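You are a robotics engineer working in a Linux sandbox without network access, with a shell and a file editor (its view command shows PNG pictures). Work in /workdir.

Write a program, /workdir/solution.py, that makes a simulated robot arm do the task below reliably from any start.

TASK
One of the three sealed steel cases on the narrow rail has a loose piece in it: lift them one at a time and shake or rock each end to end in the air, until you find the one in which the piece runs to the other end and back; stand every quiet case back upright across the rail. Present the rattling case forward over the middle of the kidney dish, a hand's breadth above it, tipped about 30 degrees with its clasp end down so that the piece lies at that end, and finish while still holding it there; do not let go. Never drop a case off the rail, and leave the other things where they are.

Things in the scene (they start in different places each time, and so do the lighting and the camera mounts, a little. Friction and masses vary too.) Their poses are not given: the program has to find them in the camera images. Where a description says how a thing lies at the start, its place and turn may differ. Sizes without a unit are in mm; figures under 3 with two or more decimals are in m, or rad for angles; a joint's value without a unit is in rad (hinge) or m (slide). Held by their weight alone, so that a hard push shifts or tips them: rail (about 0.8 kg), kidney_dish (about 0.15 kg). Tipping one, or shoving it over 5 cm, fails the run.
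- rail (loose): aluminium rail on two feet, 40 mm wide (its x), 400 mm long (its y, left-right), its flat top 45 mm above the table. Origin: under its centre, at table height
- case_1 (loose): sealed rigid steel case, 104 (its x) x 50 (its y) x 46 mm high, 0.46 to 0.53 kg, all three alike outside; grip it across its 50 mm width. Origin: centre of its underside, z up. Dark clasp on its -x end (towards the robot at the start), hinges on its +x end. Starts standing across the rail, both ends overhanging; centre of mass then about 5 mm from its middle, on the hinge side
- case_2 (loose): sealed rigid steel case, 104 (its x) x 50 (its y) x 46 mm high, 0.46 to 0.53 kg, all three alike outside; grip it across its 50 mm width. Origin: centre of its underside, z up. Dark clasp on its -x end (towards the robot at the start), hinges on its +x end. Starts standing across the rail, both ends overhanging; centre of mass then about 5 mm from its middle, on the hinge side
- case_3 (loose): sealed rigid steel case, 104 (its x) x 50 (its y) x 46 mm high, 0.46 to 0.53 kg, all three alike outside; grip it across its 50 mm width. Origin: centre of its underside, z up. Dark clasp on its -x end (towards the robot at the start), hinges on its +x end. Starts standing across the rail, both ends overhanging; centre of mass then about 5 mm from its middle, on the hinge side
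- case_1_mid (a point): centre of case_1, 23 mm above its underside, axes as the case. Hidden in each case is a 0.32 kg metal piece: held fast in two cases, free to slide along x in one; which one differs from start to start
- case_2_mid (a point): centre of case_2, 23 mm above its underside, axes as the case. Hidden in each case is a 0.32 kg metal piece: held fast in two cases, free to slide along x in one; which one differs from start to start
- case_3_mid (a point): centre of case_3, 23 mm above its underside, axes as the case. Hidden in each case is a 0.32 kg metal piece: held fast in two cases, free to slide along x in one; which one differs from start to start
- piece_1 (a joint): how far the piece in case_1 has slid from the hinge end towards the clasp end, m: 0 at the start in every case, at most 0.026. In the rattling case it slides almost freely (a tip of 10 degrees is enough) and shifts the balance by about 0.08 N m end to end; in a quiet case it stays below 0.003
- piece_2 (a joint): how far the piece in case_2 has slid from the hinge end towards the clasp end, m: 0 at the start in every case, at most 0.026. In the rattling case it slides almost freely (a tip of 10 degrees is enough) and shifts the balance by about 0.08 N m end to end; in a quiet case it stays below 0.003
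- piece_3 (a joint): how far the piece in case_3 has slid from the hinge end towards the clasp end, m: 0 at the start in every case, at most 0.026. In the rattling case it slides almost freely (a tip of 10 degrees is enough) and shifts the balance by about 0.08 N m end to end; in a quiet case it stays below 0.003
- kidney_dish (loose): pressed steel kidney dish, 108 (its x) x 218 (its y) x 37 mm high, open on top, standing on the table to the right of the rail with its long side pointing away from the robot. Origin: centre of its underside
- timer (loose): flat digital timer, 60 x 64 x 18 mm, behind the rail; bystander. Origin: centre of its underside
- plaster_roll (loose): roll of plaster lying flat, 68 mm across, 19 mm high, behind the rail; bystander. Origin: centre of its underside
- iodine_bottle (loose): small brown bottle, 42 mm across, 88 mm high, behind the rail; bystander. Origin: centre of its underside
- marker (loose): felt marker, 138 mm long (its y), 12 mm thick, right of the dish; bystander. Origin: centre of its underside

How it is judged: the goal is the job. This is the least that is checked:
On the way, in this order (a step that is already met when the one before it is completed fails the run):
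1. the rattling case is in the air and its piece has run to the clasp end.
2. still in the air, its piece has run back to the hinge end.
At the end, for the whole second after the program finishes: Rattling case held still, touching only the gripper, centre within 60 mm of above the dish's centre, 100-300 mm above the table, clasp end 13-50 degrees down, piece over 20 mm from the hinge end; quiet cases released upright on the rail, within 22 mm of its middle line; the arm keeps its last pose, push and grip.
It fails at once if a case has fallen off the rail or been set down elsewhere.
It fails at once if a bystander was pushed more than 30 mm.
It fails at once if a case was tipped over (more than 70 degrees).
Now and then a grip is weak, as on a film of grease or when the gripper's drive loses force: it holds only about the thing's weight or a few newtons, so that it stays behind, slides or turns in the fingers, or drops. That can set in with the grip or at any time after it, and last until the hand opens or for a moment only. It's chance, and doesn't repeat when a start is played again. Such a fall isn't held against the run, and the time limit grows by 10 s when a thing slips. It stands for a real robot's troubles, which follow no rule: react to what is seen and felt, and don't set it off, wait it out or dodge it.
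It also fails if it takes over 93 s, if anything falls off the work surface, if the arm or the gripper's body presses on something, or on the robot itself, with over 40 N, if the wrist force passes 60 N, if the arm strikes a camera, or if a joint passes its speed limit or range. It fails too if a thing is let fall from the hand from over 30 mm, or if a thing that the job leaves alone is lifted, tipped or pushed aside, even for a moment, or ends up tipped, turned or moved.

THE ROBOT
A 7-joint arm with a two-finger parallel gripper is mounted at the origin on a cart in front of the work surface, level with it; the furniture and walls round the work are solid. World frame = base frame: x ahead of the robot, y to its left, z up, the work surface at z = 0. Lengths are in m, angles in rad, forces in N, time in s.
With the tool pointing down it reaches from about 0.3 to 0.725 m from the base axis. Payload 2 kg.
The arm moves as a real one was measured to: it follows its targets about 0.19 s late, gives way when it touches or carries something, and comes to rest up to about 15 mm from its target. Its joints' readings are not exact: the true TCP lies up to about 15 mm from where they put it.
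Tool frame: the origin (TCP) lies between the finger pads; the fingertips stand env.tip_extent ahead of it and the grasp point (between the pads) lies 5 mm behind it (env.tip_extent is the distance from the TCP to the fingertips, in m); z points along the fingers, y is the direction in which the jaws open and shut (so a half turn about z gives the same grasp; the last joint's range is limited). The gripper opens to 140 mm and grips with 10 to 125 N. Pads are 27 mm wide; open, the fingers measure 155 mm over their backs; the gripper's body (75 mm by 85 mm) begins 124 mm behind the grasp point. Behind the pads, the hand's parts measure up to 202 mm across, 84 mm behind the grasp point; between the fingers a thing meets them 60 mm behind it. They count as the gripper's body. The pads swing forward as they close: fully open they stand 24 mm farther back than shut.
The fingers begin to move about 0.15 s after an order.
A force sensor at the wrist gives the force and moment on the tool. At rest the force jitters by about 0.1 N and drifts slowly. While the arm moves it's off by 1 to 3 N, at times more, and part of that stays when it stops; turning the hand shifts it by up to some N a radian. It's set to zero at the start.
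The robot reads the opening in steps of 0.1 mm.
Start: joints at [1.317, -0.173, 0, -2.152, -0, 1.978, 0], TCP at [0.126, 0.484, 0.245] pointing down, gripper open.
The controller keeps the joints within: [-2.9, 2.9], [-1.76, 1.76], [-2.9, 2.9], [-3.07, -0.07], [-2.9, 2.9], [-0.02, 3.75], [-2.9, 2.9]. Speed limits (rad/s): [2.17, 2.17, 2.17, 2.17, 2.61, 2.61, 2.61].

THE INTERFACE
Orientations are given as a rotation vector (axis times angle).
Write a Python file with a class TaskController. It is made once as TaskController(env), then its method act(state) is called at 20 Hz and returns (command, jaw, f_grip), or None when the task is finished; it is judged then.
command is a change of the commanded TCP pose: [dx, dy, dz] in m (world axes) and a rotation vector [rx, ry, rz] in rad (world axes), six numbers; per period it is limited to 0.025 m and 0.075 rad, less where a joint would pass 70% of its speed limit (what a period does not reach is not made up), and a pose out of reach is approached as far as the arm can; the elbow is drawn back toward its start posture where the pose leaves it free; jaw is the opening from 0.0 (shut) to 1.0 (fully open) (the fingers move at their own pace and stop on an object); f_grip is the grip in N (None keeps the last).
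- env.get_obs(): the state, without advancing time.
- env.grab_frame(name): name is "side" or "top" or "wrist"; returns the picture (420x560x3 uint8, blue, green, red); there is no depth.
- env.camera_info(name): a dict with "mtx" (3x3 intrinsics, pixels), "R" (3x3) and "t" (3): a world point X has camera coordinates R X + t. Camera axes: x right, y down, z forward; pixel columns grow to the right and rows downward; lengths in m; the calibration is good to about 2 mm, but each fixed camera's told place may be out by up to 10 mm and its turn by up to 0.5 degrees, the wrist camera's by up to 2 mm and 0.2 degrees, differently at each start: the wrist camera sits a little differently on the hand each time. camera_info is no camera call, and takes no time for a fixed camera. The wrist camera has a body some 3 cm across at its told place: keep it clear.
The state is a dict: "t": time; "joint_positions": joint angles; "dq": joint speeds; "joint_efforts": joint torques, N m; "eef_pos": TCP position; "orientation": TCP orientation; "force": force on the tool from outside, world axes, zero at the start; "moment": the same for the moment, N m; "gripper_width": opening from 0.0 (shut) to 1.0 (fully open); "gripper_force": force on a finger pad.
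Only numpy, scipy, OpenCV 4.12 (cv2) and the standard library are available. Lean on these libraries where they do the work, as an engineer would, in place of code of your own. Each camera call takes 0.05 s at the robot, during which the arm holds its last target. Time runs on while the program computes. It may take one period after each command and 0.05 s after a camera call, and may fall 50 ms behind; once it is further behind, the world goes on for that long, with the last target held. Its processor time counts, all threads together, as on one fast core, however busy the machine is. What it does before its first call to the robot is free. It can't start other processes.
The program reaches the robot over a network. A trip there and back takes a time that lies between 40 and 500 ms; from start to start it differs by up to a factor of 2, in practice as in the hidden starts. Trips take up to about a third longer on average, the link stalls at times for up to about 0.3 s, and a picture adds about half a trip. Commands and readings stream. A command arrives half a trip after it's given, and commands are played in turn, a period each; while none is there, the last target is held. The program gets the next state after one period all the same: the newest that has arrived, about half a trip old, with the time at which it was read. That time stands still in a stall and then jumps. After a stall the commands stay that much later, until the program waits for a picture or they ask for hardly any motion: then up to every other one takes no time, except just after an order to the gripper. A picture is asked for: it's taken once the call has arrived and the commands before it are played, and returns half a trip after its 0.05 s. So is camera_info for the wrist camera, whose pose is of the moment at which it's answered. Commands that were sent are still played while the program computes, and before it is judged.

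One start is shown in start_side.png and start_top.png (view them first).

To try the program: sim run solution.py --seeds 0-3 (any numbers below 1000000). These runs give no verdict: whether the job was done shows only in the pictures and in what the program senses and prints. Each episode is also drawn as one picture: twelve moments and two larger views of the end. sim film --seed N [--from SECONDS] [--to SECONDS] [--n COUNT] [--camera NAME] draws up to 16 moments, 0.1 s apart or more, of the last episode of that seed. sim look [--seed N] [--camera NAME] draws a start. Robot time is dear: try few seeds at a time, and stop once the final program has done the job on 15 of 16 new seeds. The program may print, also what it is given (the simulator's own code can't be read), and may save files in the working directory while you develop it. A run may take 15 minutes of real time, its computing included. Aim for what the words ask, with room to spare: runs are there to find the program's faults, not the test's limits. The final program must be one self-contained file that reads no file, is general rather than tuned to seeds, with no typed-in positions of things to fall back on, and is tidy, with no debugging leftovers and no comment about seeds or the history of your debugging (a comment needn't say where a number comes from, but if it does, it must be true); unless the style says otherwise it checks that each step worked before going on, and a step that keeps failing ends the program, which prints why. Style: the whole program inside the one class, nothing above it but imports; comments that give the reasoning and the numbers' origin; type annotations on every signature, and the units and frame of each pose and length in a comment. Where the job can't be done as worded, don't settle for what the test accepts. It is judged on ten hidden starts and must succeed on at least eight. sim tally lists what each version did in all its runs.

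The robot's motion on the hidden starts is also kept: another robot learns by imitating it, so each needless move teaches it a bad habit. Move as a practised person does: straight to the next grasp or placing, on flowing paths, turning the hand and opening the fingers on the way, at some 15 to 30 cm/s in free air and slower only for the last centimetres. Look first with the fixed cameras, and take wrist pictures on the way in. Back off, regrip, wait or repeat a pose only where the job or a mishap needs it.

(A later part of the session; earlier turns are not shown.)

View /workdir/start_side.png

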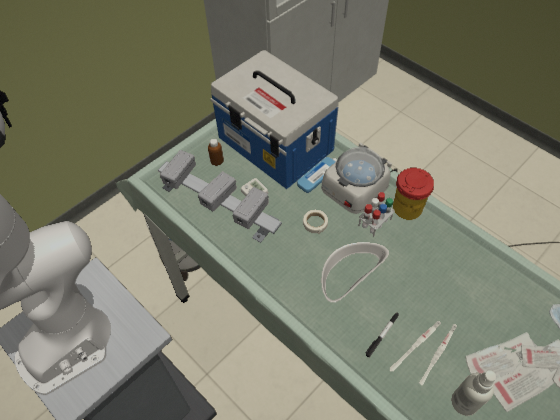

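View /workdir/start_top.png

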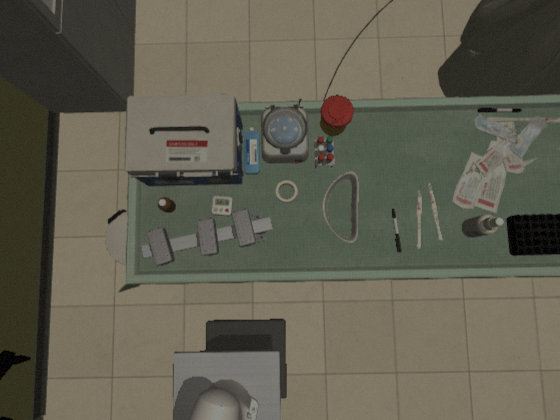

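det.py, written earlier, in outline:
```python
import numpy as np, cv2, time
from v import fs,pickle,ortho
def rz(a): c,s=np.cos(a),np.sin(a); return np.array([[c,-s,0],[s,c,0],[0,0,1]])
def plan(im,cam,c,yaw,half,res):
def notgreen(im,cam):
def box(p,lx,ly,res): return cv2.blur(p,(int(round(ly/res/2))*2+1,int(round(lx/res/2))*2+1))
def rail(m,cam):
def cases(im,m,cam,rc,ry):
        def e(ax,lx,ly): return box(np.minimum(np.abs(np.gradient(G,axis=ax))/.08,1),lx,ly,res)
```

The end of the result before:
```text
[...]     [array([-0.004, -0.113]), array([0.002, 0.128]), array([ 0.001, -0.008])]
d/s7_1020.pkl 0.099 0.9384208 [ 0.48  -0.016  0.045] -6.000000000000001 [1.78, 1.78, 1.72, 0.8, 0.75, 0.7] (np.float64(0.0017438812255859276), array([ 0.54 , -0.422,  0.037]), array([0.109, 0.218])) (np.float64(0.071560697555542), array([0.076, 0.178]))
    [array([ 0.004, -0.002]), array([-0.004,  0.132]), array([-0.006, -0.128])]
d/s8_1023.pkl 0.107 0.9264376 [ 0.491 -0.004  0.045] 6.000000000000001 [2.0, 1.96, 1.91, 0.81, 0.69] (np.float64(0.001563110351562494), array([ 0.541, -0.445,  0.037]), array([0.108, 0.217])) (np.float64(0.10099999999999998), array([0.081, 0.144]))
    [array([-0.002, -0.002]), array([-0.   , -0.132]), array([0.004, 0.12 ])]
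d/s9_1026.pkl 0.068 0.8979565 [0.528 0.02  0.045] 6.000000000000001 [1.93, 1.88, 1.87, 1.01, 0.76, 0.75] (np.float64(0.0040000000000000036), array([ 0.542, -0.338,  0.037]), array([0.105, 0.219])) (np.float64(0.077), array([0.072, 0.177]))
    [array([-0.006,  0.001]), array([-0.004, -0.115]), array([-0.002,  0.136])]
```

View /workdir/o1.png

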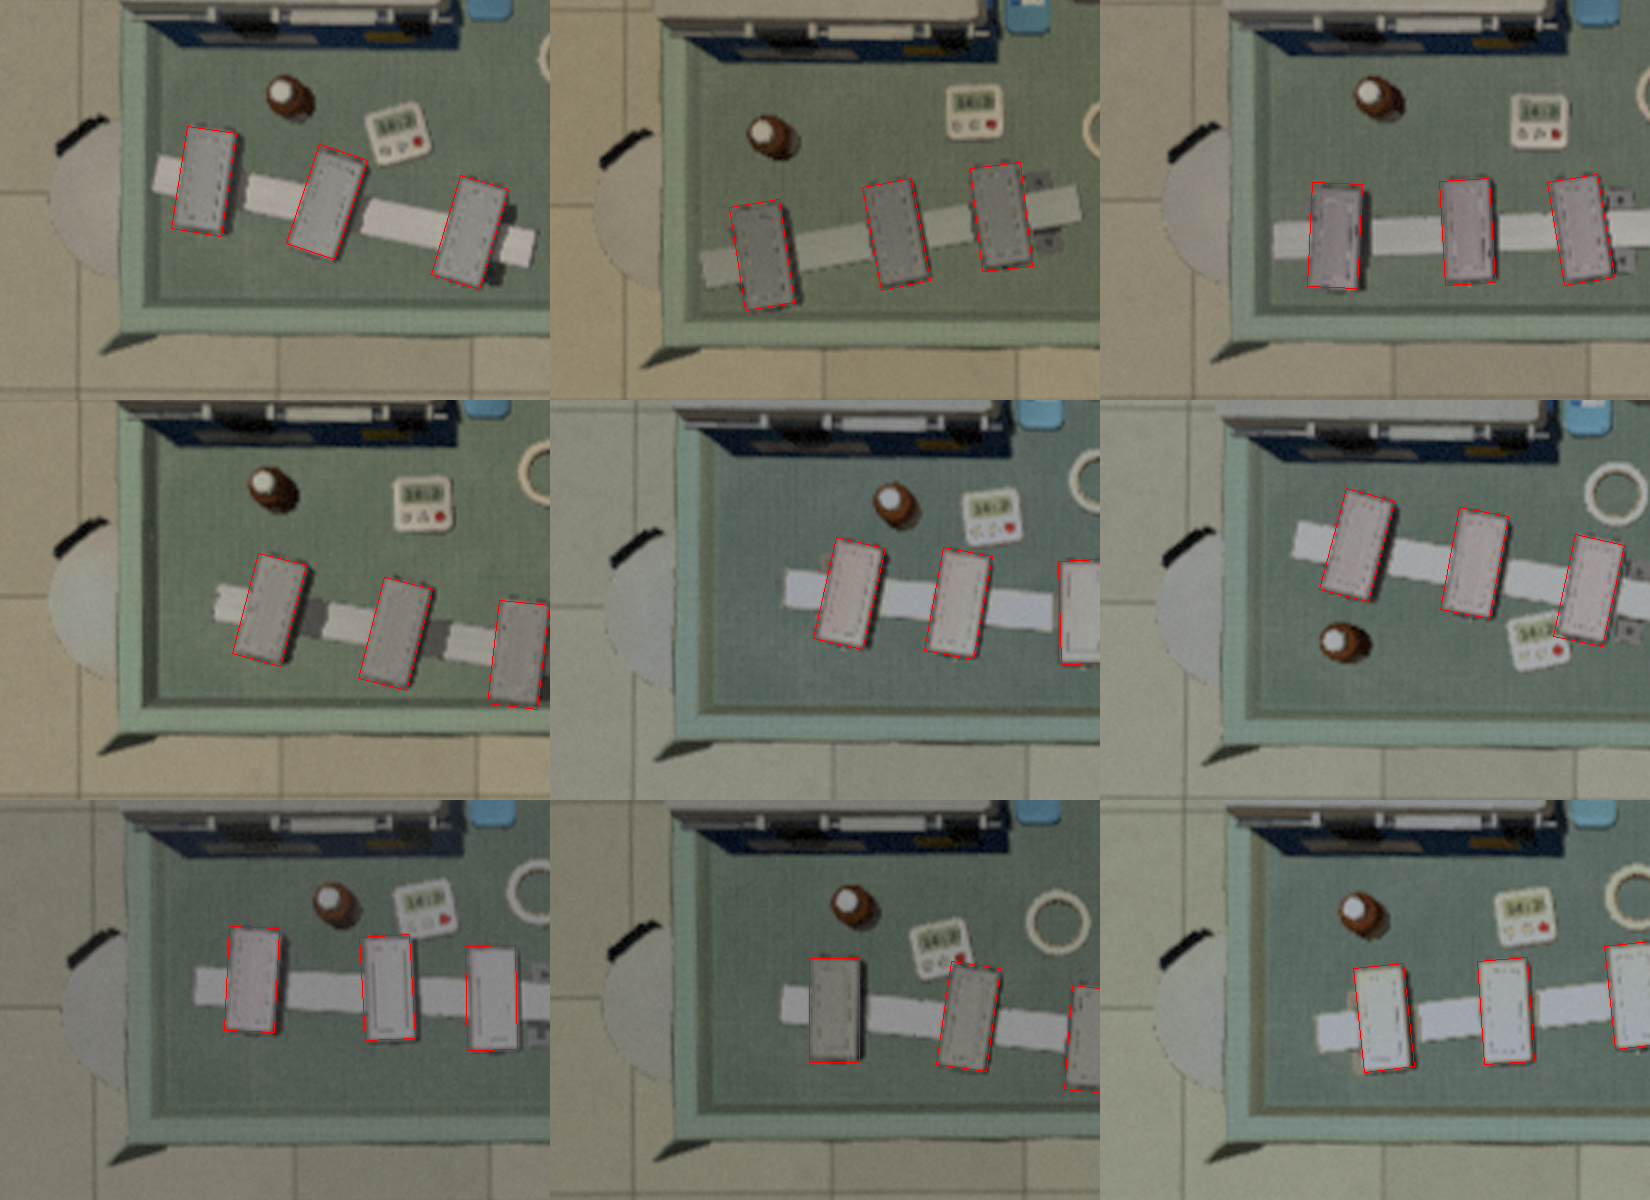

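```bash
cd /workdir; mkdir -p e; sed -n '/^def rz/,/^if __name/p' det.py | head -n -1 > detlib.txt; cat > base.txt <<'E'
import numpy as np, cv2, pickle, os, time
from scipy.spatial.transform import Rotation as Ro
E
cat detlib.txt >> base.txt; cat >> base.txt <<'E'
def ori(yaw,pitch): return Ro.from_euler('ZYX',[yaw,pitch,np.pi])
class Base:
    def __init__(s, env):
        s.env=env; s.g=None; s.log=[]; s.pics=[]; s.jaw=1.; s.f=60.; s.tag=''
    def act(s,st):
        s.st=st
        if s.g is None:
            s.p=np.array(st['eef_pos']); s.R=Ro.from_rotvec(st['orientation'])
            s.q=np.r_[s.p,s.R.as_euler('ZYX')[0],0]; s.g=s.run()
        try: next(s.g)
        except StopIteration:
            pickle.dump(dict(log=s.log,pics=s.pics),open(f'/workdir/e/{s.name}_{s.id}.pkl','wb')); return None
        R=ori(*s.q[3:]); c=np.r_[s.q[:3]-s.p,(R*s.R.inv()).as_rotvec()]; s.p=s.q[:3].copy(); s.R=R
        s.log.append((st,s.q.copy(),s.tag))
        return c,s.jaw,s.f
    def move(s,q,T):
        q0=s.q.copy(); n=int(T*20)
        for i in range(1,n+1):
            u=i/n; s.q=q0+(np.array(q)-q0)*(10*u**3-15*u**4+6*u**5); yield
    def wait(s,T):
        for i in range(int(T*20)): yield
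    def pic(s,n):
        im=s.env.grab_frame(n); o=s.env.get_obs(); ci=s.env.camera_info(n); s.pics.append((n,im,ci,o,s.env.get_obs(),s.tag)); return im,ci
    def survey(s):
        im,cam=s.pic('top'); s.id=int(abs(cam['t'][0])*1e5)
        m=notgreen(im,cam); _,rc,ry=rail(m,cam); k=sorted(cases(im,m,cam,rc,ry)[:3],key=lambda a:-a[1][1]); print(s.id,k); return k
E
cat base.txt > probe1.py; cat >> probe1.py <<'E'
class TaskController(Base):
    name='hover'
    def run(s):
        k=s.survey(); s.jaw=.66
        for i,(_,P,y) in enumerate(k):
            yield from s.move([P[0],P[1],.15,y,0],2.6 if i==0 else 1)
            yield from s.wait(.8); s.pic('wrist')
E
sim run probe1.py --seeds 0-2; cat > v3.py <<'E'
import pickle,glob,cv2,numpy as np
from scipy.spatial.transform import Rotation as Ro
np.set_printoptions(precision=4,suppress=True,linewidth=200)
O=[]
for f in sorted(glob.glob('e/hover*')):
    D=pickle.load(open(f,'rb')); O.append(np.hstack([p[1] for p in D['pics'][1:]]))
    for p in D['pics'][1:]:
        R=Ro.from_rotvec(p[4]['orientation']).as_matrix(); print(p[2]['R']@p[4]['eef_pos']+p[2]['t'], Ro.from_matrix(p[2]['R']@R).as_rotvec())
cv2.imwrite('o1.png',np.vstack(O))
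for st,q,_ in D['log'][::2]:
    e=Ro.from_rotvec(st['orientation']).as_euler('ZYX'); print(round(st['t'],3),q,st['eef_pos']-q[:3],e[:2]-q[3:],st['force'].round(1),st['moment'].round(3),round(st['gripper_width'],3))
E
python3 v3.py
```

View /workdir/o1.png

```text
seed 0: ran (9.72 s, 0.05 s of it while the program computed)
  peaks (forces smoothed over 0.04 s; joint_speed as a share of its limit): {'wrist_N': 1.66, 'joint_speed': 0.22}
  printed:
    14203 [(np.float32(1.7898905), array([0.51878604, 0.19595578, 0.091     ]), np.float64(-0.14835298641951802)), (np.float32(1.7900048), array([0.49811517, 0.07316314, 0.091     ]), np.float64(-0.32288591161895097)), (np.float32(1.8285285), array([ 0.46784287, -0.07006118,  0.091     ]), np.float64(-0.2879793265790644))]
seed 1: ran (9.65 s, 0.05 s of it while the program computed)
  peaks (forces smoothed over 0.04 s; joint_speed as a share of its limit): {'wrist_N': 1.47, 'joint_speed': 0.21}
  printed:
    14428 [(np.float32(1.697319), array([0.44507196, 0.1878101 , 0.091     ]), np.float64(0.14835298641951802)), (np.float32(1.7670946), array([0.46559867, 0.05330422, 0.091     ]), np.float64(0.1832595714594046)), (np.float32(1.7168342), array([ 0.48271062, -0.05132092,  0.091     ]), np.float64(0.11344640137963143))]
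seed 2: ran (9.67 s, 0.06 s of it while the program computed)
  peaks (forces smoothed over 0.04 s; joint_speed as a share of its limit): {'wrist_N': 1.45, 'joint_speed': 0.27}
  printed:
    13640 [(np.float32(1.7974539), array([0.4902868 , 0.13044006, 0.091     ]), np.float64(-0.2530727415391778)), (np.float32(1.8253977), array([0.46598334, 0.00451412, 0.091     ]), np.float64(-0.2530727415391778)), (np.float32(1.8703569), array([ 0.4453343 , -0.11845658,  0.091     ]), np.float64(-0.11344640137963143))]
seed 0 drawn, picture: /workdir/pics/film_13_0.png
seed 1 drawn, picture: /workdir/pics/film_13_1.png
seed 2 drawn, picture: /workdir/pics/film_13_2.png
3 run
[0.0147 0.028  0.2228] [ 0.1912 -0.1911  1.5631]
[0.0147 0.028  0.2228] [ 0.1912 -0.1911  1.5631]
[0.0147 0.028  0.2228] [ 0.1912 -0.1911  1.5631]
[0.0147 0.0279 0.2228] [ 0.1912 -0.1911  1.5631]
[0.0147 0.028  0.2228] [ 0.1912 -0.1911  1.5631]
[0.0147 0.028  0.2228] [ 0.1912 -0.1911  1.5631]
[0.0147 0.028  0.2228] [ 0.1912 -0.1911  1.5631]
[0.0147 0.028  0.2228] [ 0.1912 -0.1911  1.5631]
[0.0147 0.0279 0.2228] [ 0.1912 -0.1911  1.5631]
0.0 [0.1258 0.4844 0.246  1.3167 0.    ] [-0.  0.  0.] [ 0.0001 -0.0018] [0. 0. 0.] [ 0.004 -0.008  0.002] 1.0
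0.317 [0.1263 0.4839 0.2458 1.3148 0.    ] [-0.0006  0.0005  0.0002] [ 0.002  -0.0018] [-0.   0.1  0. ] [ 0.002 -0.004 -0.003] 1.0
0.417 [0.1282 0.4822 0.2452 1.3079 0.    ] [-0.0024  0.0023  0.0007] [ 0.009  -0.0018] [ 0.2  0.2 -0.1] [-0.015  0.001 -0.009] 1.0
0.517 [0.1321 0.4786 0.2441 1.2938 0.    ] [-0.0063  0.0059  0.0019] [ 0.0231 -0.0018] [-0.3  0.2 -0.2] [ 0.023 -0.004  0.012] 0.958
0.617 [0.1383 0.4728 0.2422 1.2709 0.    ] [-0.0124  0.0116  0.0038] [ 0.0455 -0.0018] [-0.2  0.2 -0.5] [ 0.011  0.008 -0.006] 0.781
0.717 [0.1472 0.4645 0.2395 1.2383 0.    ] [-0.0202  0.0196  0.0065] [ 0.0758 -0.0018] [-0.3  0.1 -0.9] [0.002 0.044 0.009] 0.661
0.817 [0.1588 0.4537 0.236  1.1959 0.    ] [-0.0289  0.0294  0.0097] [ 0.1121 -0.0014] [-0.7  1.1 -0.4] [0.058 0.065 0.006] 0.66
0.917 [0.1731 0.4405 0.2317 1.1437 0.    ] [-0.0379  0.0398  0.0125] [0.1507 0.0019] [-1.1  1.  -0.1] [0.075 0.042 0.019] 0.66
1.017 [0.1898 0.425  0.2267 1.0826 0.    ] [-0.0472  0.0497  0.0145] [0.1877 0.0084] [-0.4 -0.1  0.8] [0.085 0.051 0.011] 0.66
1.117 [0.2086 0.4075 0.2211 1.0136 0.    ] [-0.0564  0.0583  0.0164] [0.2216 0.0167] [-1.5  0.3 -0.6] [ 0.099  0.042 -0.001] 0.66
1.217 [0.2292 0.3883 0.2149 0.9381 0.    ] [-0.0646  0.0661  0.0187] [0.2513 0.0221] [-0.6  1.1 -0.3] [ 0.103  0.041 -0.001] 0.66
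1.317 [0.2512 0.3679 0.2083 0.8579 0.    ] [-0.0708  0.0728  0.021 ] [0.2765 0.024 ] [-0.3  0.5  2. ] [0.103 0.014 0.008] 0.66
1.408 [0.2739 0.3468 0.2014 0.7747 0.    ] [-0.0766  0.0791  0.0233] [0.3017 0.0247] [ 1.1  1.2 -0.3] [ 0.084  0.015 -0.002] 0.66
1.517 [0.2969 0.3254 0.1945 0.6905 0.    ] [-0.0775  0.0805  0.0241] [0.3095 0.0249] [ 0.1 -0.7  0.8] [ 0.075 -0.01   0.001] 0.66
1.617 [0.3196 0.3043 0.1877 0.6073 0.    ] [-0.0784  0.0813  0.0247] [0.3161 0.0245] [-2.1  3.2 -2.3] [ 0.064 -0.001 -0.   ] 0.66
1.717 [0.3416 0.2839 0.1811 0.5271 0.    ] [-0.0777  0.0801  0.0246] [0.3157 0.0237] [-1.5 -0.4 -0.7] [ 0.042 -0.008  0.005] 0.66
1.817 [0.3622 0.2648 0.1749 0.4516 0.    ] [-0.0755  0.077   0.024 ] [0.3082 0.0225] [0.5 2.2 1.5] [ 0.028 -0.005 -0.004] 0.66
1.917 [0.3811 0.2473 0.1692 0.3826 0.    ] [-0.0719  0.0723  0.023 ] [0.294  0.0208] [0.5 0.4 1.7] [ 0.002 -0.017 -0.008] 0.66
2.017 [0.3978 0.2318 0.1642 0.3215 0.    ] [-0.0676  0.0657  0.0225] [0.2736 0.0176] [-0.6 -0.1 -1.1] [-0.027 -0.007  0.008] 0.66
2.117 [0.412  0.2185 0.1599 0.2693 0.    ] [-0.0623  0.058   0.0221] [0.2478 0.0139] [-0.9  0.8 -0.8] [-0.056 -0.002 -0.008] 0.66
2.217 [0.4236 0.2077 0.1564 0.2268 0.    ] [-0.0555  0.0497  0.0208] [0.2174 0.0109] [ 1.9  0.3 -1.4] [-0.061 -0.018 -0.   ] 0.66
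2.317 [0.4325 0.1995 0.1538 0.1943 0.    ] [-0.0481  0.0404  0.0176] [0.1845 0.0085] [1.9 0.3 1. ] [-0.065 -0.015 -0.003] 0.66
2.417 [0.4388 0.1937 0.1519 0.1714 0.    ] [-0.0406  0.0304  0.0131] [0.1506 0.0079] [ 0.  -1.9  0.9] [-0.082  0.021 -0.006] 0.66
2.517 [0.4426 0.1901 0.1507 0.1573 0.    ] [-0.0324  0.0206  0.0093] [0.1171 0.0079] [-0.4  0.3  1.7] [-0.084  0.025 -0.01 ] 0.66
2.617 [0.4445 0.1883 0.1502 0.1504 0.    ] [-0.0238  0.0117  0.0064] [0.0861 0.0074] [1.  0.2 1.7] [-0.064  0.018  0.011] 0.66
2.708 [0.445  0.1878 0.15   0.1484 0.    ] [-0.0166  0.0048  0.0043] [0.0616 0.007 ] [ 0.2 -1.5  0.5] [-0.045  0.044 -0.005] 0.66
2.817 [0.4451 0.1878 0.15   0.1484 0.    ] [-0.0098 -0.0015  0.0023] [0.0398 0.0069] [-0.6 -0.4  1. ] [-0.02   0.03  -0.005] 0.66
2.917 [0.4451 0.1878 0.15   0.1484 0.    ] [-0.0058 -0.0053  0.0011] [0.0275 0.0072] [-0.7 -0.5 -0.3] [-0.014  0.029 -0.012] 0.66
3.008 [0.4451 0.1878 0.15   0.1484 0.    ] [-0.0039 -0.007   0.0005] [0.0217 0.0074] [-0.7  0.  -0.1] [-0.005  0.06  -0.002] 0.66
3.117 [0.4451 0.1878 0.15   0.1484 0.    ] [-0.0031 -0.0072  0.0003] [0.0193 0.0074] [-0.1  0.2  0.1] [0.028 0.063 0.006] 0.66
3.217 [0.4451 0.1878 0.15   0.1484 0.    ] [-0.0031 -0.0067  0.0004] [0.0188 0.0072] [-0.1  0.5  0. ] [0.045 0.073 0.015] 0.66
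3.317 [0.4451 0.1878 0.15   0.1484 0.    ] [-0.0033 -0.0062  0.0005] [0.0187 0.0068] [-0.5  0.4 -0.1] [0.055 0.085 0.012] 0.66
3.417 [0.4451 0.1878 0.15   0.1484 0.    ] [-0.0033 -0.0061  0.0007] [0.018  0.0066] [-0.2  0.5  0.3] [0.034 0.085 0.003] 0.66
3.508 [0.4451 0.1878 0.15   0.1484 0.    ] [-0.0032 -0.0061  0.0008] [0.017  0.0063] [-0.6  0.5  0.1] [0.044 0.079 0.01 ] 0.66
3.617 [0.4451 0.1877 0.15   0.1484 0.    ] [-0.0032 -0.0061  0.0008] [0.0159 0.0063] [-0.1  0.5 -0.2] [0.032 0.075 0.014] 0.66
4.075 [0.4456 0.1842 0.15   0.1493 0.    ] [-0.0037 -0.0029  0.0007] [0.0121 0.0063] [-0.4  0.7 -0.3] [0.046 0.087 0.01 ] 0.66
4.175 [0.4472 0.1739 0.15   0.152  0.    ] [-0.0053  0.0074  0.0007] [0.0093 0.0064] [-0.4  0.6 -0.2] [0.054 0.075 0.014] 0.66
4.275 [0.4499 0.1562 0.15   0.1566 0.    ] [-0.008   0.0251  0.0007] [0.0044 0.0063] [-0.3  0.8 -0.3] [0.064 0.104 0.   ] 0.66
4.367 [0.4534 0.1331 0.15   0.1626 0.    ] [-0.0111  0.0472  0.0008] [-0.0037  0.0061] [-0.4  0.8  0.7] [0.102 0.12  0.02 ] 0.66
4.475 [0.4572 0.108  0.15   0.1691 0.    ] [-0.013   0.0675  0.0008] [-0.0172  0.0061] [-0.7  1.1  0.3] [ 0.164  0.127 -0.003] 0.66
4.575 [0.4608 0.0849 0.15   0.1751 0.    ] [-0.0126  0.0803  0.0008] [-0.0243  0.0065] [0.5 1.4 1.3] [0.206 0.119 0.017] 0.66
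4.675 [0.4635 0.0672 0.15   0.1796 0.    ] [-0.0097  0.0805  0.0003] [-0.0276  0.0084] [ 0.3 -0.5 -0.6] [0.175 0.071 0.012] 0.66
4.767 [0.4651 0.0569 0.15   0.1823 0.    ] [-0.0059  0.0698 -0.0007] [-0.0294  0.0115] [ 0.5 -0.2  0.1] [0.079 0.054 0.015] 0.66
4.875 [0.4656 0.0535 0.15   0.1832 0.    ] [-0.0012  0.0465 -0.0019] [-0.0286  0.0148] [ 0.9 -0.2  0.5] [-0.028  0.027  0.006] 0.66
4.975 [0.4656 0.0533 0.15   0.1833 0.    ] [ 0.0021  0.0244 -0.0022] [-0.0266  0.0161] [-0.6 -1.7  1.1] [-0.125  0.03   0.001] 0.66
5.075 [0.4656 0.0533 0.15   0.1833 0.    ] [ 0.0041  0.0084 -0.0021] [-0.0244  0.0159] [-1.  -0.9 -0.2] [-0.181  0.034  0.   ] 0.66
5.175 [0.4656 0.0533 0.15   0.1833 0.    ] [ 0.0048  0.0001 -0.0017] [-0.022   0.0153] [-0.4 -1.3  0.4] [-0.126  0.042 -0.   ] 0.66
5.275 [0.4656 0.0533 0.15   0.1833 0.    ] [ 0.0049 -0.0022 -0.0016] [-0.0196  0.015 ] [-0.  -0.1  0. ] [-0.07   0.055  0.004] 0.66
5.375 [0.4656 0.0533 0.15   0.1833 0.    ] [ 0.0047 -0.0013 -0.0016] [-0.0166  0.0151] [-0.5  0.1 -0.5] [-0.002  0.067  0.001] 0.66
5.475 [0.4656 0.0533 0.15   0.1833 0.    ] [ 0.0044  0.0001 -0.0016] [-0.0132  0.0152] [-0.6  0.2  0.1] [0.031 0.07  0.008] 0.66
5.575 [0.4656 0.0533 0.15   0.1833 0.    ] [ 0.0042  0.0006 -0.0015] [-0.0115  0.0152] [-0.3  0.3  0.1] [0.029 0.076 0.005] 0.66
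5.675 [0.4656 0.0533 0.15   0.1833 0.    ] [ 0.0042  0.0004 -0.0015] [-0.0115  0.0152] [-0.4  0.4  0. ] [0.03  0.067 0.005] 0.66
5.775 [0.4656 0.0532 0.15   0.1832 0.    ] [ 0.0042 -0.0001 -0.0014] [-0.0116  0.0151] [-0.6  0.4  0.1] [0.012 0.076 0.009] 0.66
6.242 [0.4661 0.0505 0.15   0.1814 0.    ] [ 0.0038  0.0012 -0.0012] [-0.0091  0.015 ] [-0.7  0.2  0.1] [ 0.026  0.063 -0.002] 0.66
6.342 [0.4674 0.0425 0.15   0.176  0.    ] [ 0.0025  0.0092 -0.0012] [-0.0037  0.015 ] [-0.9  0.4 -0. ] [0.033 0.071 0.007] 0.66
6.442 [0.4696 0.0287 0.15   0.1668 0.    ] [ 0.0002  0.0229 -0.0012] [0.0056 0.015 ] [-0.6  0.5 -0. ] [0.04  0.074 0.011] 0.66
6.542 [0.4726 0.0107 0.15   0.1549 0.    ] [-0.0026  0.0397 -0.0011] [0.0171 0.015 ] [-0.5  1.2 -0. ] [0.095 0.085 0.001] 0.66
6.642 [ 0.4757 -0.0088  0.15    0.1419  0.    ] [-0.0053  0.0547 -0.0011] [0.0272 0.015 ] [-0.6  0.8  0.1] [0.134 0.076 0.008] 0.66
6.742 [ 0.4787 -0.0267  0.15    0.1299  0.    ] [-0.0074  0.0633 -0.0011] [0.0329 0.0151] [-0.4 -0.2  1.1] [0.139 0.07  0.004] 0.66
6.842 [ 0.4809 -0.0405  0.15    0.1207  0.    ] [-0.0088  0.0624 -0.0012] [0.0321 0.0154] [-0.4  2.3 -2.4] [0.135 0.07  0.006] 0.66
6.942 [ 0.4823 -0.0485  0.15    0.1153  0.    ] [-0.0094  0.0516 -0.0013] [0.0247 0.015 ] [-1.4  1.4  0.5] [0.048 0.062 0.009] 0.66
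7.042 [ 0.4827 -0.0512  0.15    0.1135  0.    ] [-0.0092  0.0345 -0.0008] [0.0132 0.0132] [ 0.4  0.5 -0.6] [-0.039  0.1    0.003] 0.66
7.142 [ 0.4827 -0.0513  0.15    0.1134  0.    ] [-0.0081  0.0173  0.0004] [0.0019 0.0104] [-0.7  0.8  0.3] [-0.109  0.104 -0.01 ] 0.66
7.242 [ 0.4827 -0.0513  0.15    0.1134  0.    ] [-0.0069  0.0052  0.0013] [-0.0056  0.0082] [-0.7 -1.7 -0.9] [-0.128  0.09  -0.005] 0.66
7.342 [ 0.4827 -0.0513  0.15    0.1134  0.    ] [-0.0059 -0.0011  0.0014] [-0.0092  0.0077] [-1.1 -0.7  0.3] [-0.091  0.083 -0.004] 0.66
7.442 [ 0.4827 -0.0513  0.15    0.1134  0.    ] [-0.0054 -0.0029  0.0011] [-0.0099  0.0085] [-0.7 -0.2  0.3] [-0.038  0.088 -0.002] 0.66
7.533 [ 0.4827 -0.0513  0.15    0.1134  0.    ] [-0.0051 -0.0024  0.0007] [-0.0085  0.0095] [-0.8  0.  -0.2] [-0.     0.097  0.009] 0.66
7.642 [ 0.4827 -0.0513  0.15    0.1134  0.    ] [-0.005  -0.0015  0.0004] [-0.006   0.0103] [-0.6  0.2  0.1] [0.037 0.088 0.006] 0.66
7.742 [ 0.4827 -0.0513  0.15    0.1134  0.    ] [-0.0049 -0.0012  0.0004] [-0.0049  0.0107] [-0.2  0.2  0.3] [0.053 0.085 0.001] 0.66
7.842 [ 0.4827 -0.0513  0.15    0.1134  0.    ] [-0.0049 -0.0015  0.0004] [-0.005   0.0108] [-0.5  0.6  0.3] [ 0.034  0.083 -0.003] 0.66
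```

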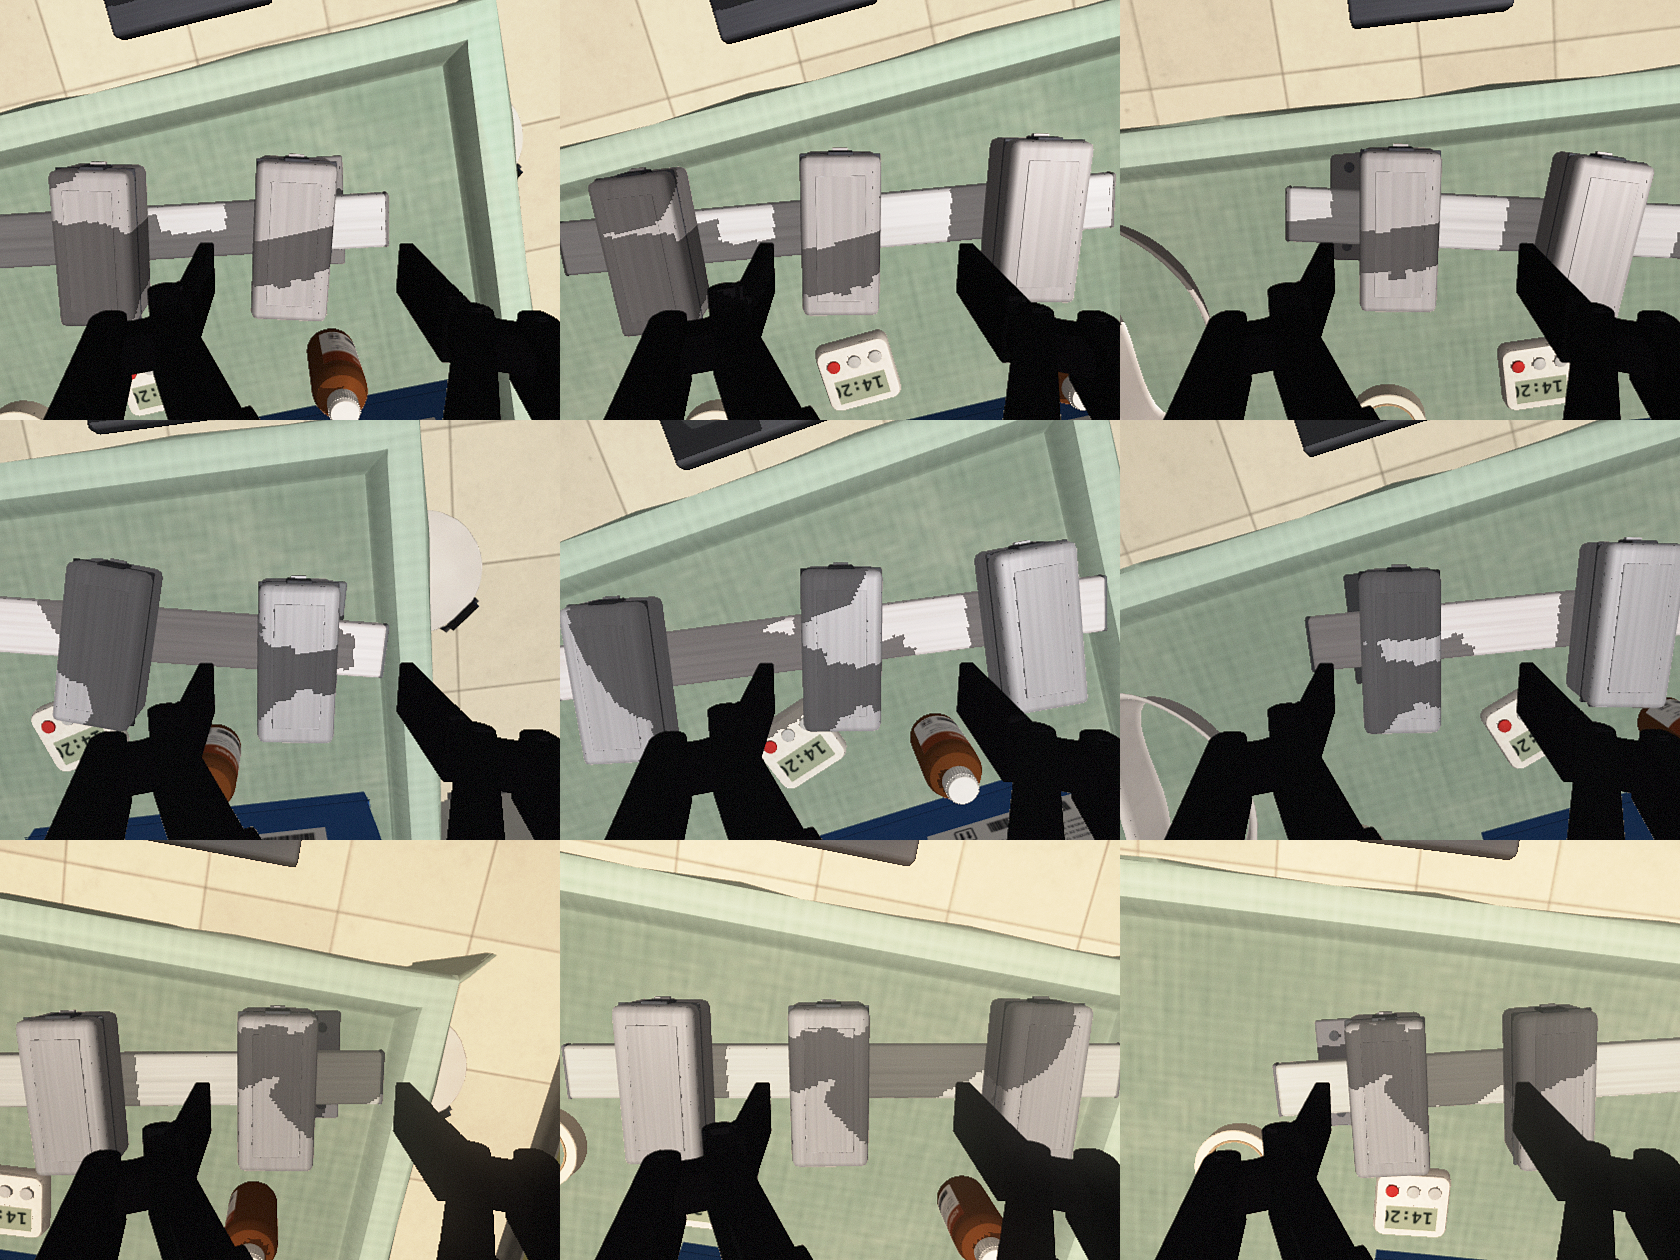

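```bash
cd /workdir; cat > wf.py <<'E'
from det import *
import glob, itertools
from scipy.optimize import least_squares
from scipy.spatial.transform import Rotation as Ro
def proj(P,cam):
    p=(P@cam['R'].T+cam['t'])@cam['mtx'].T; return p[...,:2]/p[...,2:]
def green(im,cam,c):
    f=cv2.GaussianBlur(im.astype('f4'),(0,0),0.8)
    g=(f[...,1]-(f[...,0]+f[...,2])/2)/(f.sum(-1)+30)
    v=plan(g,cam,np.array([c[0],c[1],0]),0,(.12,.15),.005)[0]
    t=np.percentile(v,75)
    return g/t
def hullpts(half,r):
    d=np.array([v for v in itertools.product((0,1),repeat=3) if any(v)],float); d/=np.linalg.norm(d,axis=1)[:,None]
    return np.concatenate([(np.array(half)-r+r*d)*s for s in itertools.product((-1,1),repeat=3)])
def fit(G,cam,x,half=(.052,.025,.023),r=.004,dbg=None):
    M=hullpts(half,r); x=np.array(x)
    for reach in (14,8,4):
        W=lambda x,P:proj(P@rz(x[3]).T+x[:3],cam)
        uv=W(x,M); h=cv2.convexHull(uv.astype('f4'),returnPoints=False)[:,0]
        P=[];N=[]
        for a,b in zip(h,np.roll(h,-1)):
            d=uv[b]-uv[a]; L=np.hypot(*d)
            if L<15: continue
            n=np.array([d[1],-d[0]])/L; n*=np.sign(n@(uv[a]-uv.mean(0)))
            s=np.linspace(.03,.97,int(L/2.5))[:,None]; P.append(M[a]+s*(M[b]-M[a])); N.append(np.tile(n,(len(s),1)))
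        P=np.concatenate(P);N=np.concatenate(N); u=W(x,P)
        o=np.arange(-reach-3,reach+3.1,.5); S=(u[:,None]+o[:,None]*N[:,None]).astype('f4')
        v=np.clip(cv2.remap(G,S[...,0],S[...,1],cv2.INTER_LINEAR),0,1)
        k=np.r_[-np.ones(6),0,np.ones(6)]/6
        e=cv2.filter2D(v,-1,k[None])[:,6:-6]; i=e.argmax(1); ok=(e.max(1)>.4)&(i>0)&(i<e.shape[1]-1)
        E=u+o[6:-6][i][:,None]*N
        f=lambda x:((W(x,P[ok])-E[ok])*N[ok]).sum(1)
        x=least_squares(f,x,loss='cauchy',f_scale=reach/6,x_scale=[.001,.001,.003,.02]).x
    res=f(x)
    if dbg is not None:
        for p in E[ok]: cv2.circle(dbg,tuple(np.int32((p+.5)*3)),1,(0,0,255),-1)
        cv2.polylines(dbg,[np.int32((W(x,M)[h]+.5)*3)],True,(255,0,0))
    return x,(np.abs(res)<1.2).sum()/len(P),np.median(np.abs(res))
if __name__=='__main__':
  np.set_printoptions(precision=4,suppress=True); O=[]
  for f in sorted(glob.glob('e/hover*')):
    D=pickle.load(open(f,'rb')); row=[]
    for _,im,cam,o,_,_ in D['pics'][1:]:
        y=Ro.from_rotvec(o['orientation']).as_euler('ZYX')[0]; x0=np.r_[o['eef_pos'][:2],.068,y]
        G=green(im,cam,x0); dbg=cv2.resize(im,None,fx=3,fy=3,interpolation=cv2.INTER_CUBIC); t=time.time()
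        x,q,r=fit(G,cam,x0,dbg=dbg); print(x,x-x0,q,r,time.time()-t, [fit(G,cam,x,half=(h,.025,.023),r=rr)[2].round(2) for h in (.05,.051,.052,.053) for rr in (.003,.005)]); row.append(dbg[400:1050,640:1080])
    O.append(np.hstack(row))
  cv2.imwrite('o1.png',np.vstack(O))
E
python3 wf.py | sed 's/np.float64//g'
```

View /workdir/o1.png

```text
[ 0.4936  0.1195  0.0676 -0.2797] [ 0.0071 -0.0051 -0.0004 -0.0431] 0.5950920245398773 0.33381841338972484 0.03403186798095703 [(0.44), (0.39), (0.43), (0.47), (0.24), (0.25), (0.49), (0.45)]
Traceback (most recent call last):
  File "/workdir/wf.py", line 47, in <module>
    x,q,r=fit(G,cam,x0,dbg=dbg); print(x,x-x0,q,r,time.time()-t, [fit(G,cam,x,half=(h,.025,.023),r=rr)[2].round(2) for h in (.05,.051,.052,.053) for rr in (.003,.005)]); row.append(dbg[400:1050,640:1080])
          ~~~^^^^^^^^^^^^^^^^^^
  File "/workdir/wf.py", line 28, in fit
    o=np.arange(-reach-3,reach+3.1,.5); S=(u[:,None]+o[:,None]*N[:,None]).astype('f4')
                                                     ~~~~~~~~~^~~~~~~~~~
numpy._core._exceptions._ArrayMemoryError: Unable to allocate 20.6 GiB for an array with shape (47663234, 29, 2) and data type float64
```

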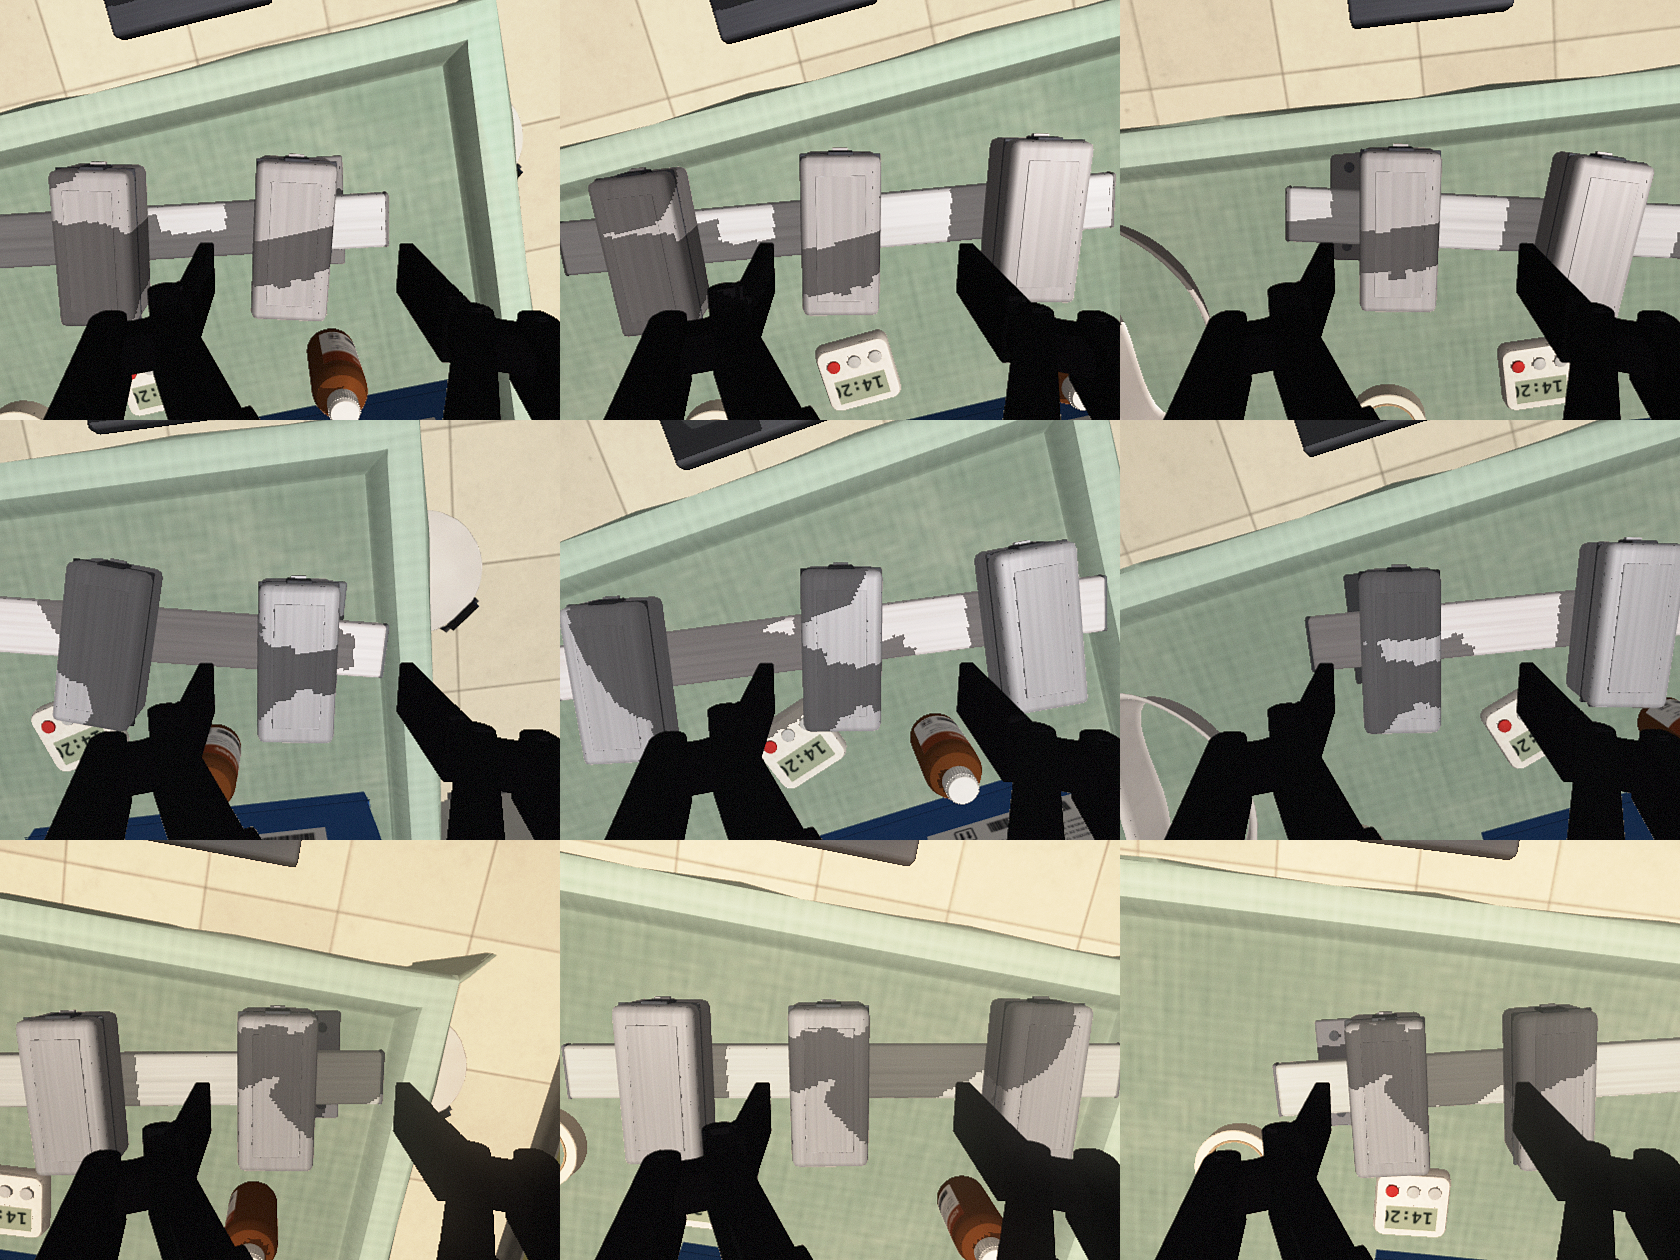

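```bash
cd /workdir; python3 - <<'E'
s=open('wf.py').read()
s=s.replace("def fit(G","""def coarse(G,cam,x):
    m=np.clip((.8-G)/.4,0,1).astype('f4'); res=.002; best=(-9,)
    for yaw in x[3]+np.radians(np.arange(-9,10,3)):
        p,A=plan(m,cam,np.r_[x[:2],x[2]+.02],yaw,(.11,.08),res)
        s=2*box(p,.1,.048,res)-1.5*box(p,.12,.064,res); s=s[35:-35,20:-20]
        i=np.unravel_index(s.argmax(),s.shape)
        if s[i]>best[0]: best=(s[i],np.r_[(A@[i[1]+20,i[0]+35,1])[:2],x[2],yaw])
    return best[1]
def fit(G""")
s=s.replace("x=np.array(x)\n","x=np.array(x); x0=x.copy()\n").replace("(14,8,4)","(10,6,4)")
s=s.replace("x=least_squares(f,x,","x=least_squares(lambda x:np.r_[f(x),np.repeat((x-x0)/[.02,.02,.02,.3],4)],x,")
s=s.replace("fit(G,cam,x0,dbg","fit(G,cam,coarse(G,cam,x0),dbg")
open('wf.py','w').write(s)
E
python3 wf.py | sed 's/np.float64//g'
```

View /workdir/o1.png

```text
[ 0.4934  0.1196  0.0678 -0.2806] [ 0.007  -0.0051 -0.0002 -0.044 ] 0.6012269938650306 0.29794760050967645 0.029289722442626953 [(0.46), (0.39), (0.45), (0.48), (0.3), (0.25), (0.42), (0.47)]
[ 0.4686 -0.0068  0.0665 -0.2566] [ 0.0002 -0.0111 -0.0015  0.0089] 0.6909090909090909 0.4408775376314443 0.023024797439575195 [(0.53), (0.56), (0.45), (0.51), (0.41), (0.15), (0.46), (0.59)]
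[ 0.446  -0.1308  0.0682 -0.1397] [-0.0017 -0.0112  0.0002 -0.0152] 0.5903614457831325 0.11126088648992827 0.017859935760498047 [(0.45), (0.34), (0.46), (0.42), (0.49), (0.04), (0.46), (0.5)]
[ 0.5241  0.1893  0.069  -0.1462] [ 0.0087 -0.0012  0.001  -0.0144] 0.6341463414634146 0.16274715379002988 0.020948171615600586 [(0.41), (0.42), (0.42), (0.45), (0.12), (0.15), (0.22), (0.26)]
[ 0.4966  0.0658  0.068  -0.3222] [-0.0039 -0.0088  0.      0.0103] 0.5476190476190477 0.10774692423663314 0.02302861213684082 [(0.53), (0.54), (0.46), (0.43), (0.37), (0.16), (0.46), (0.45)]
[ 0.4679 -0.0799  0.0689 -0.274 ] [-0.0027 -0.0099  0.0009  0.0268] 0.5833333333333334 0.02498165281491801 0.02764725685119629 [(0.37), (0.35), (0.26), (0.27), (0.04), (0.03), (0.52), (0.43)]
[0.4593 0.1707 0.0676 0.1454] [ 0.0174 -0.0108 -0.0004 -0.0168] 0.5987654320987654 0.34244714141165183 0.021625041961669922 [(0.34), (0.29), (0.35), (0.41), (0.44), (0.1), (0.46), (0.47)]
[0.4831 0.0363 0.0677 0.1804] [ 0.0133 -0.0158 -0.0003  0.0083] 0.6951219512195121 0.3715088062395569 0.02167677879333496 [(0.74), (0.67), (0.47), (0.47), (0.47), (0.44), (0.26), (0.18)]
[ 0.4983 -0.0702  0.0685  0.1607] [ 0.0206 -0.0163  0.0005  0.0534] 0.48148148148148145 0.010554270927920445 0.015668630599975586 [(0.26), (0.25), (0.35), (0.28), (0.11), (0.3), (0.29), (0.38)]
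```

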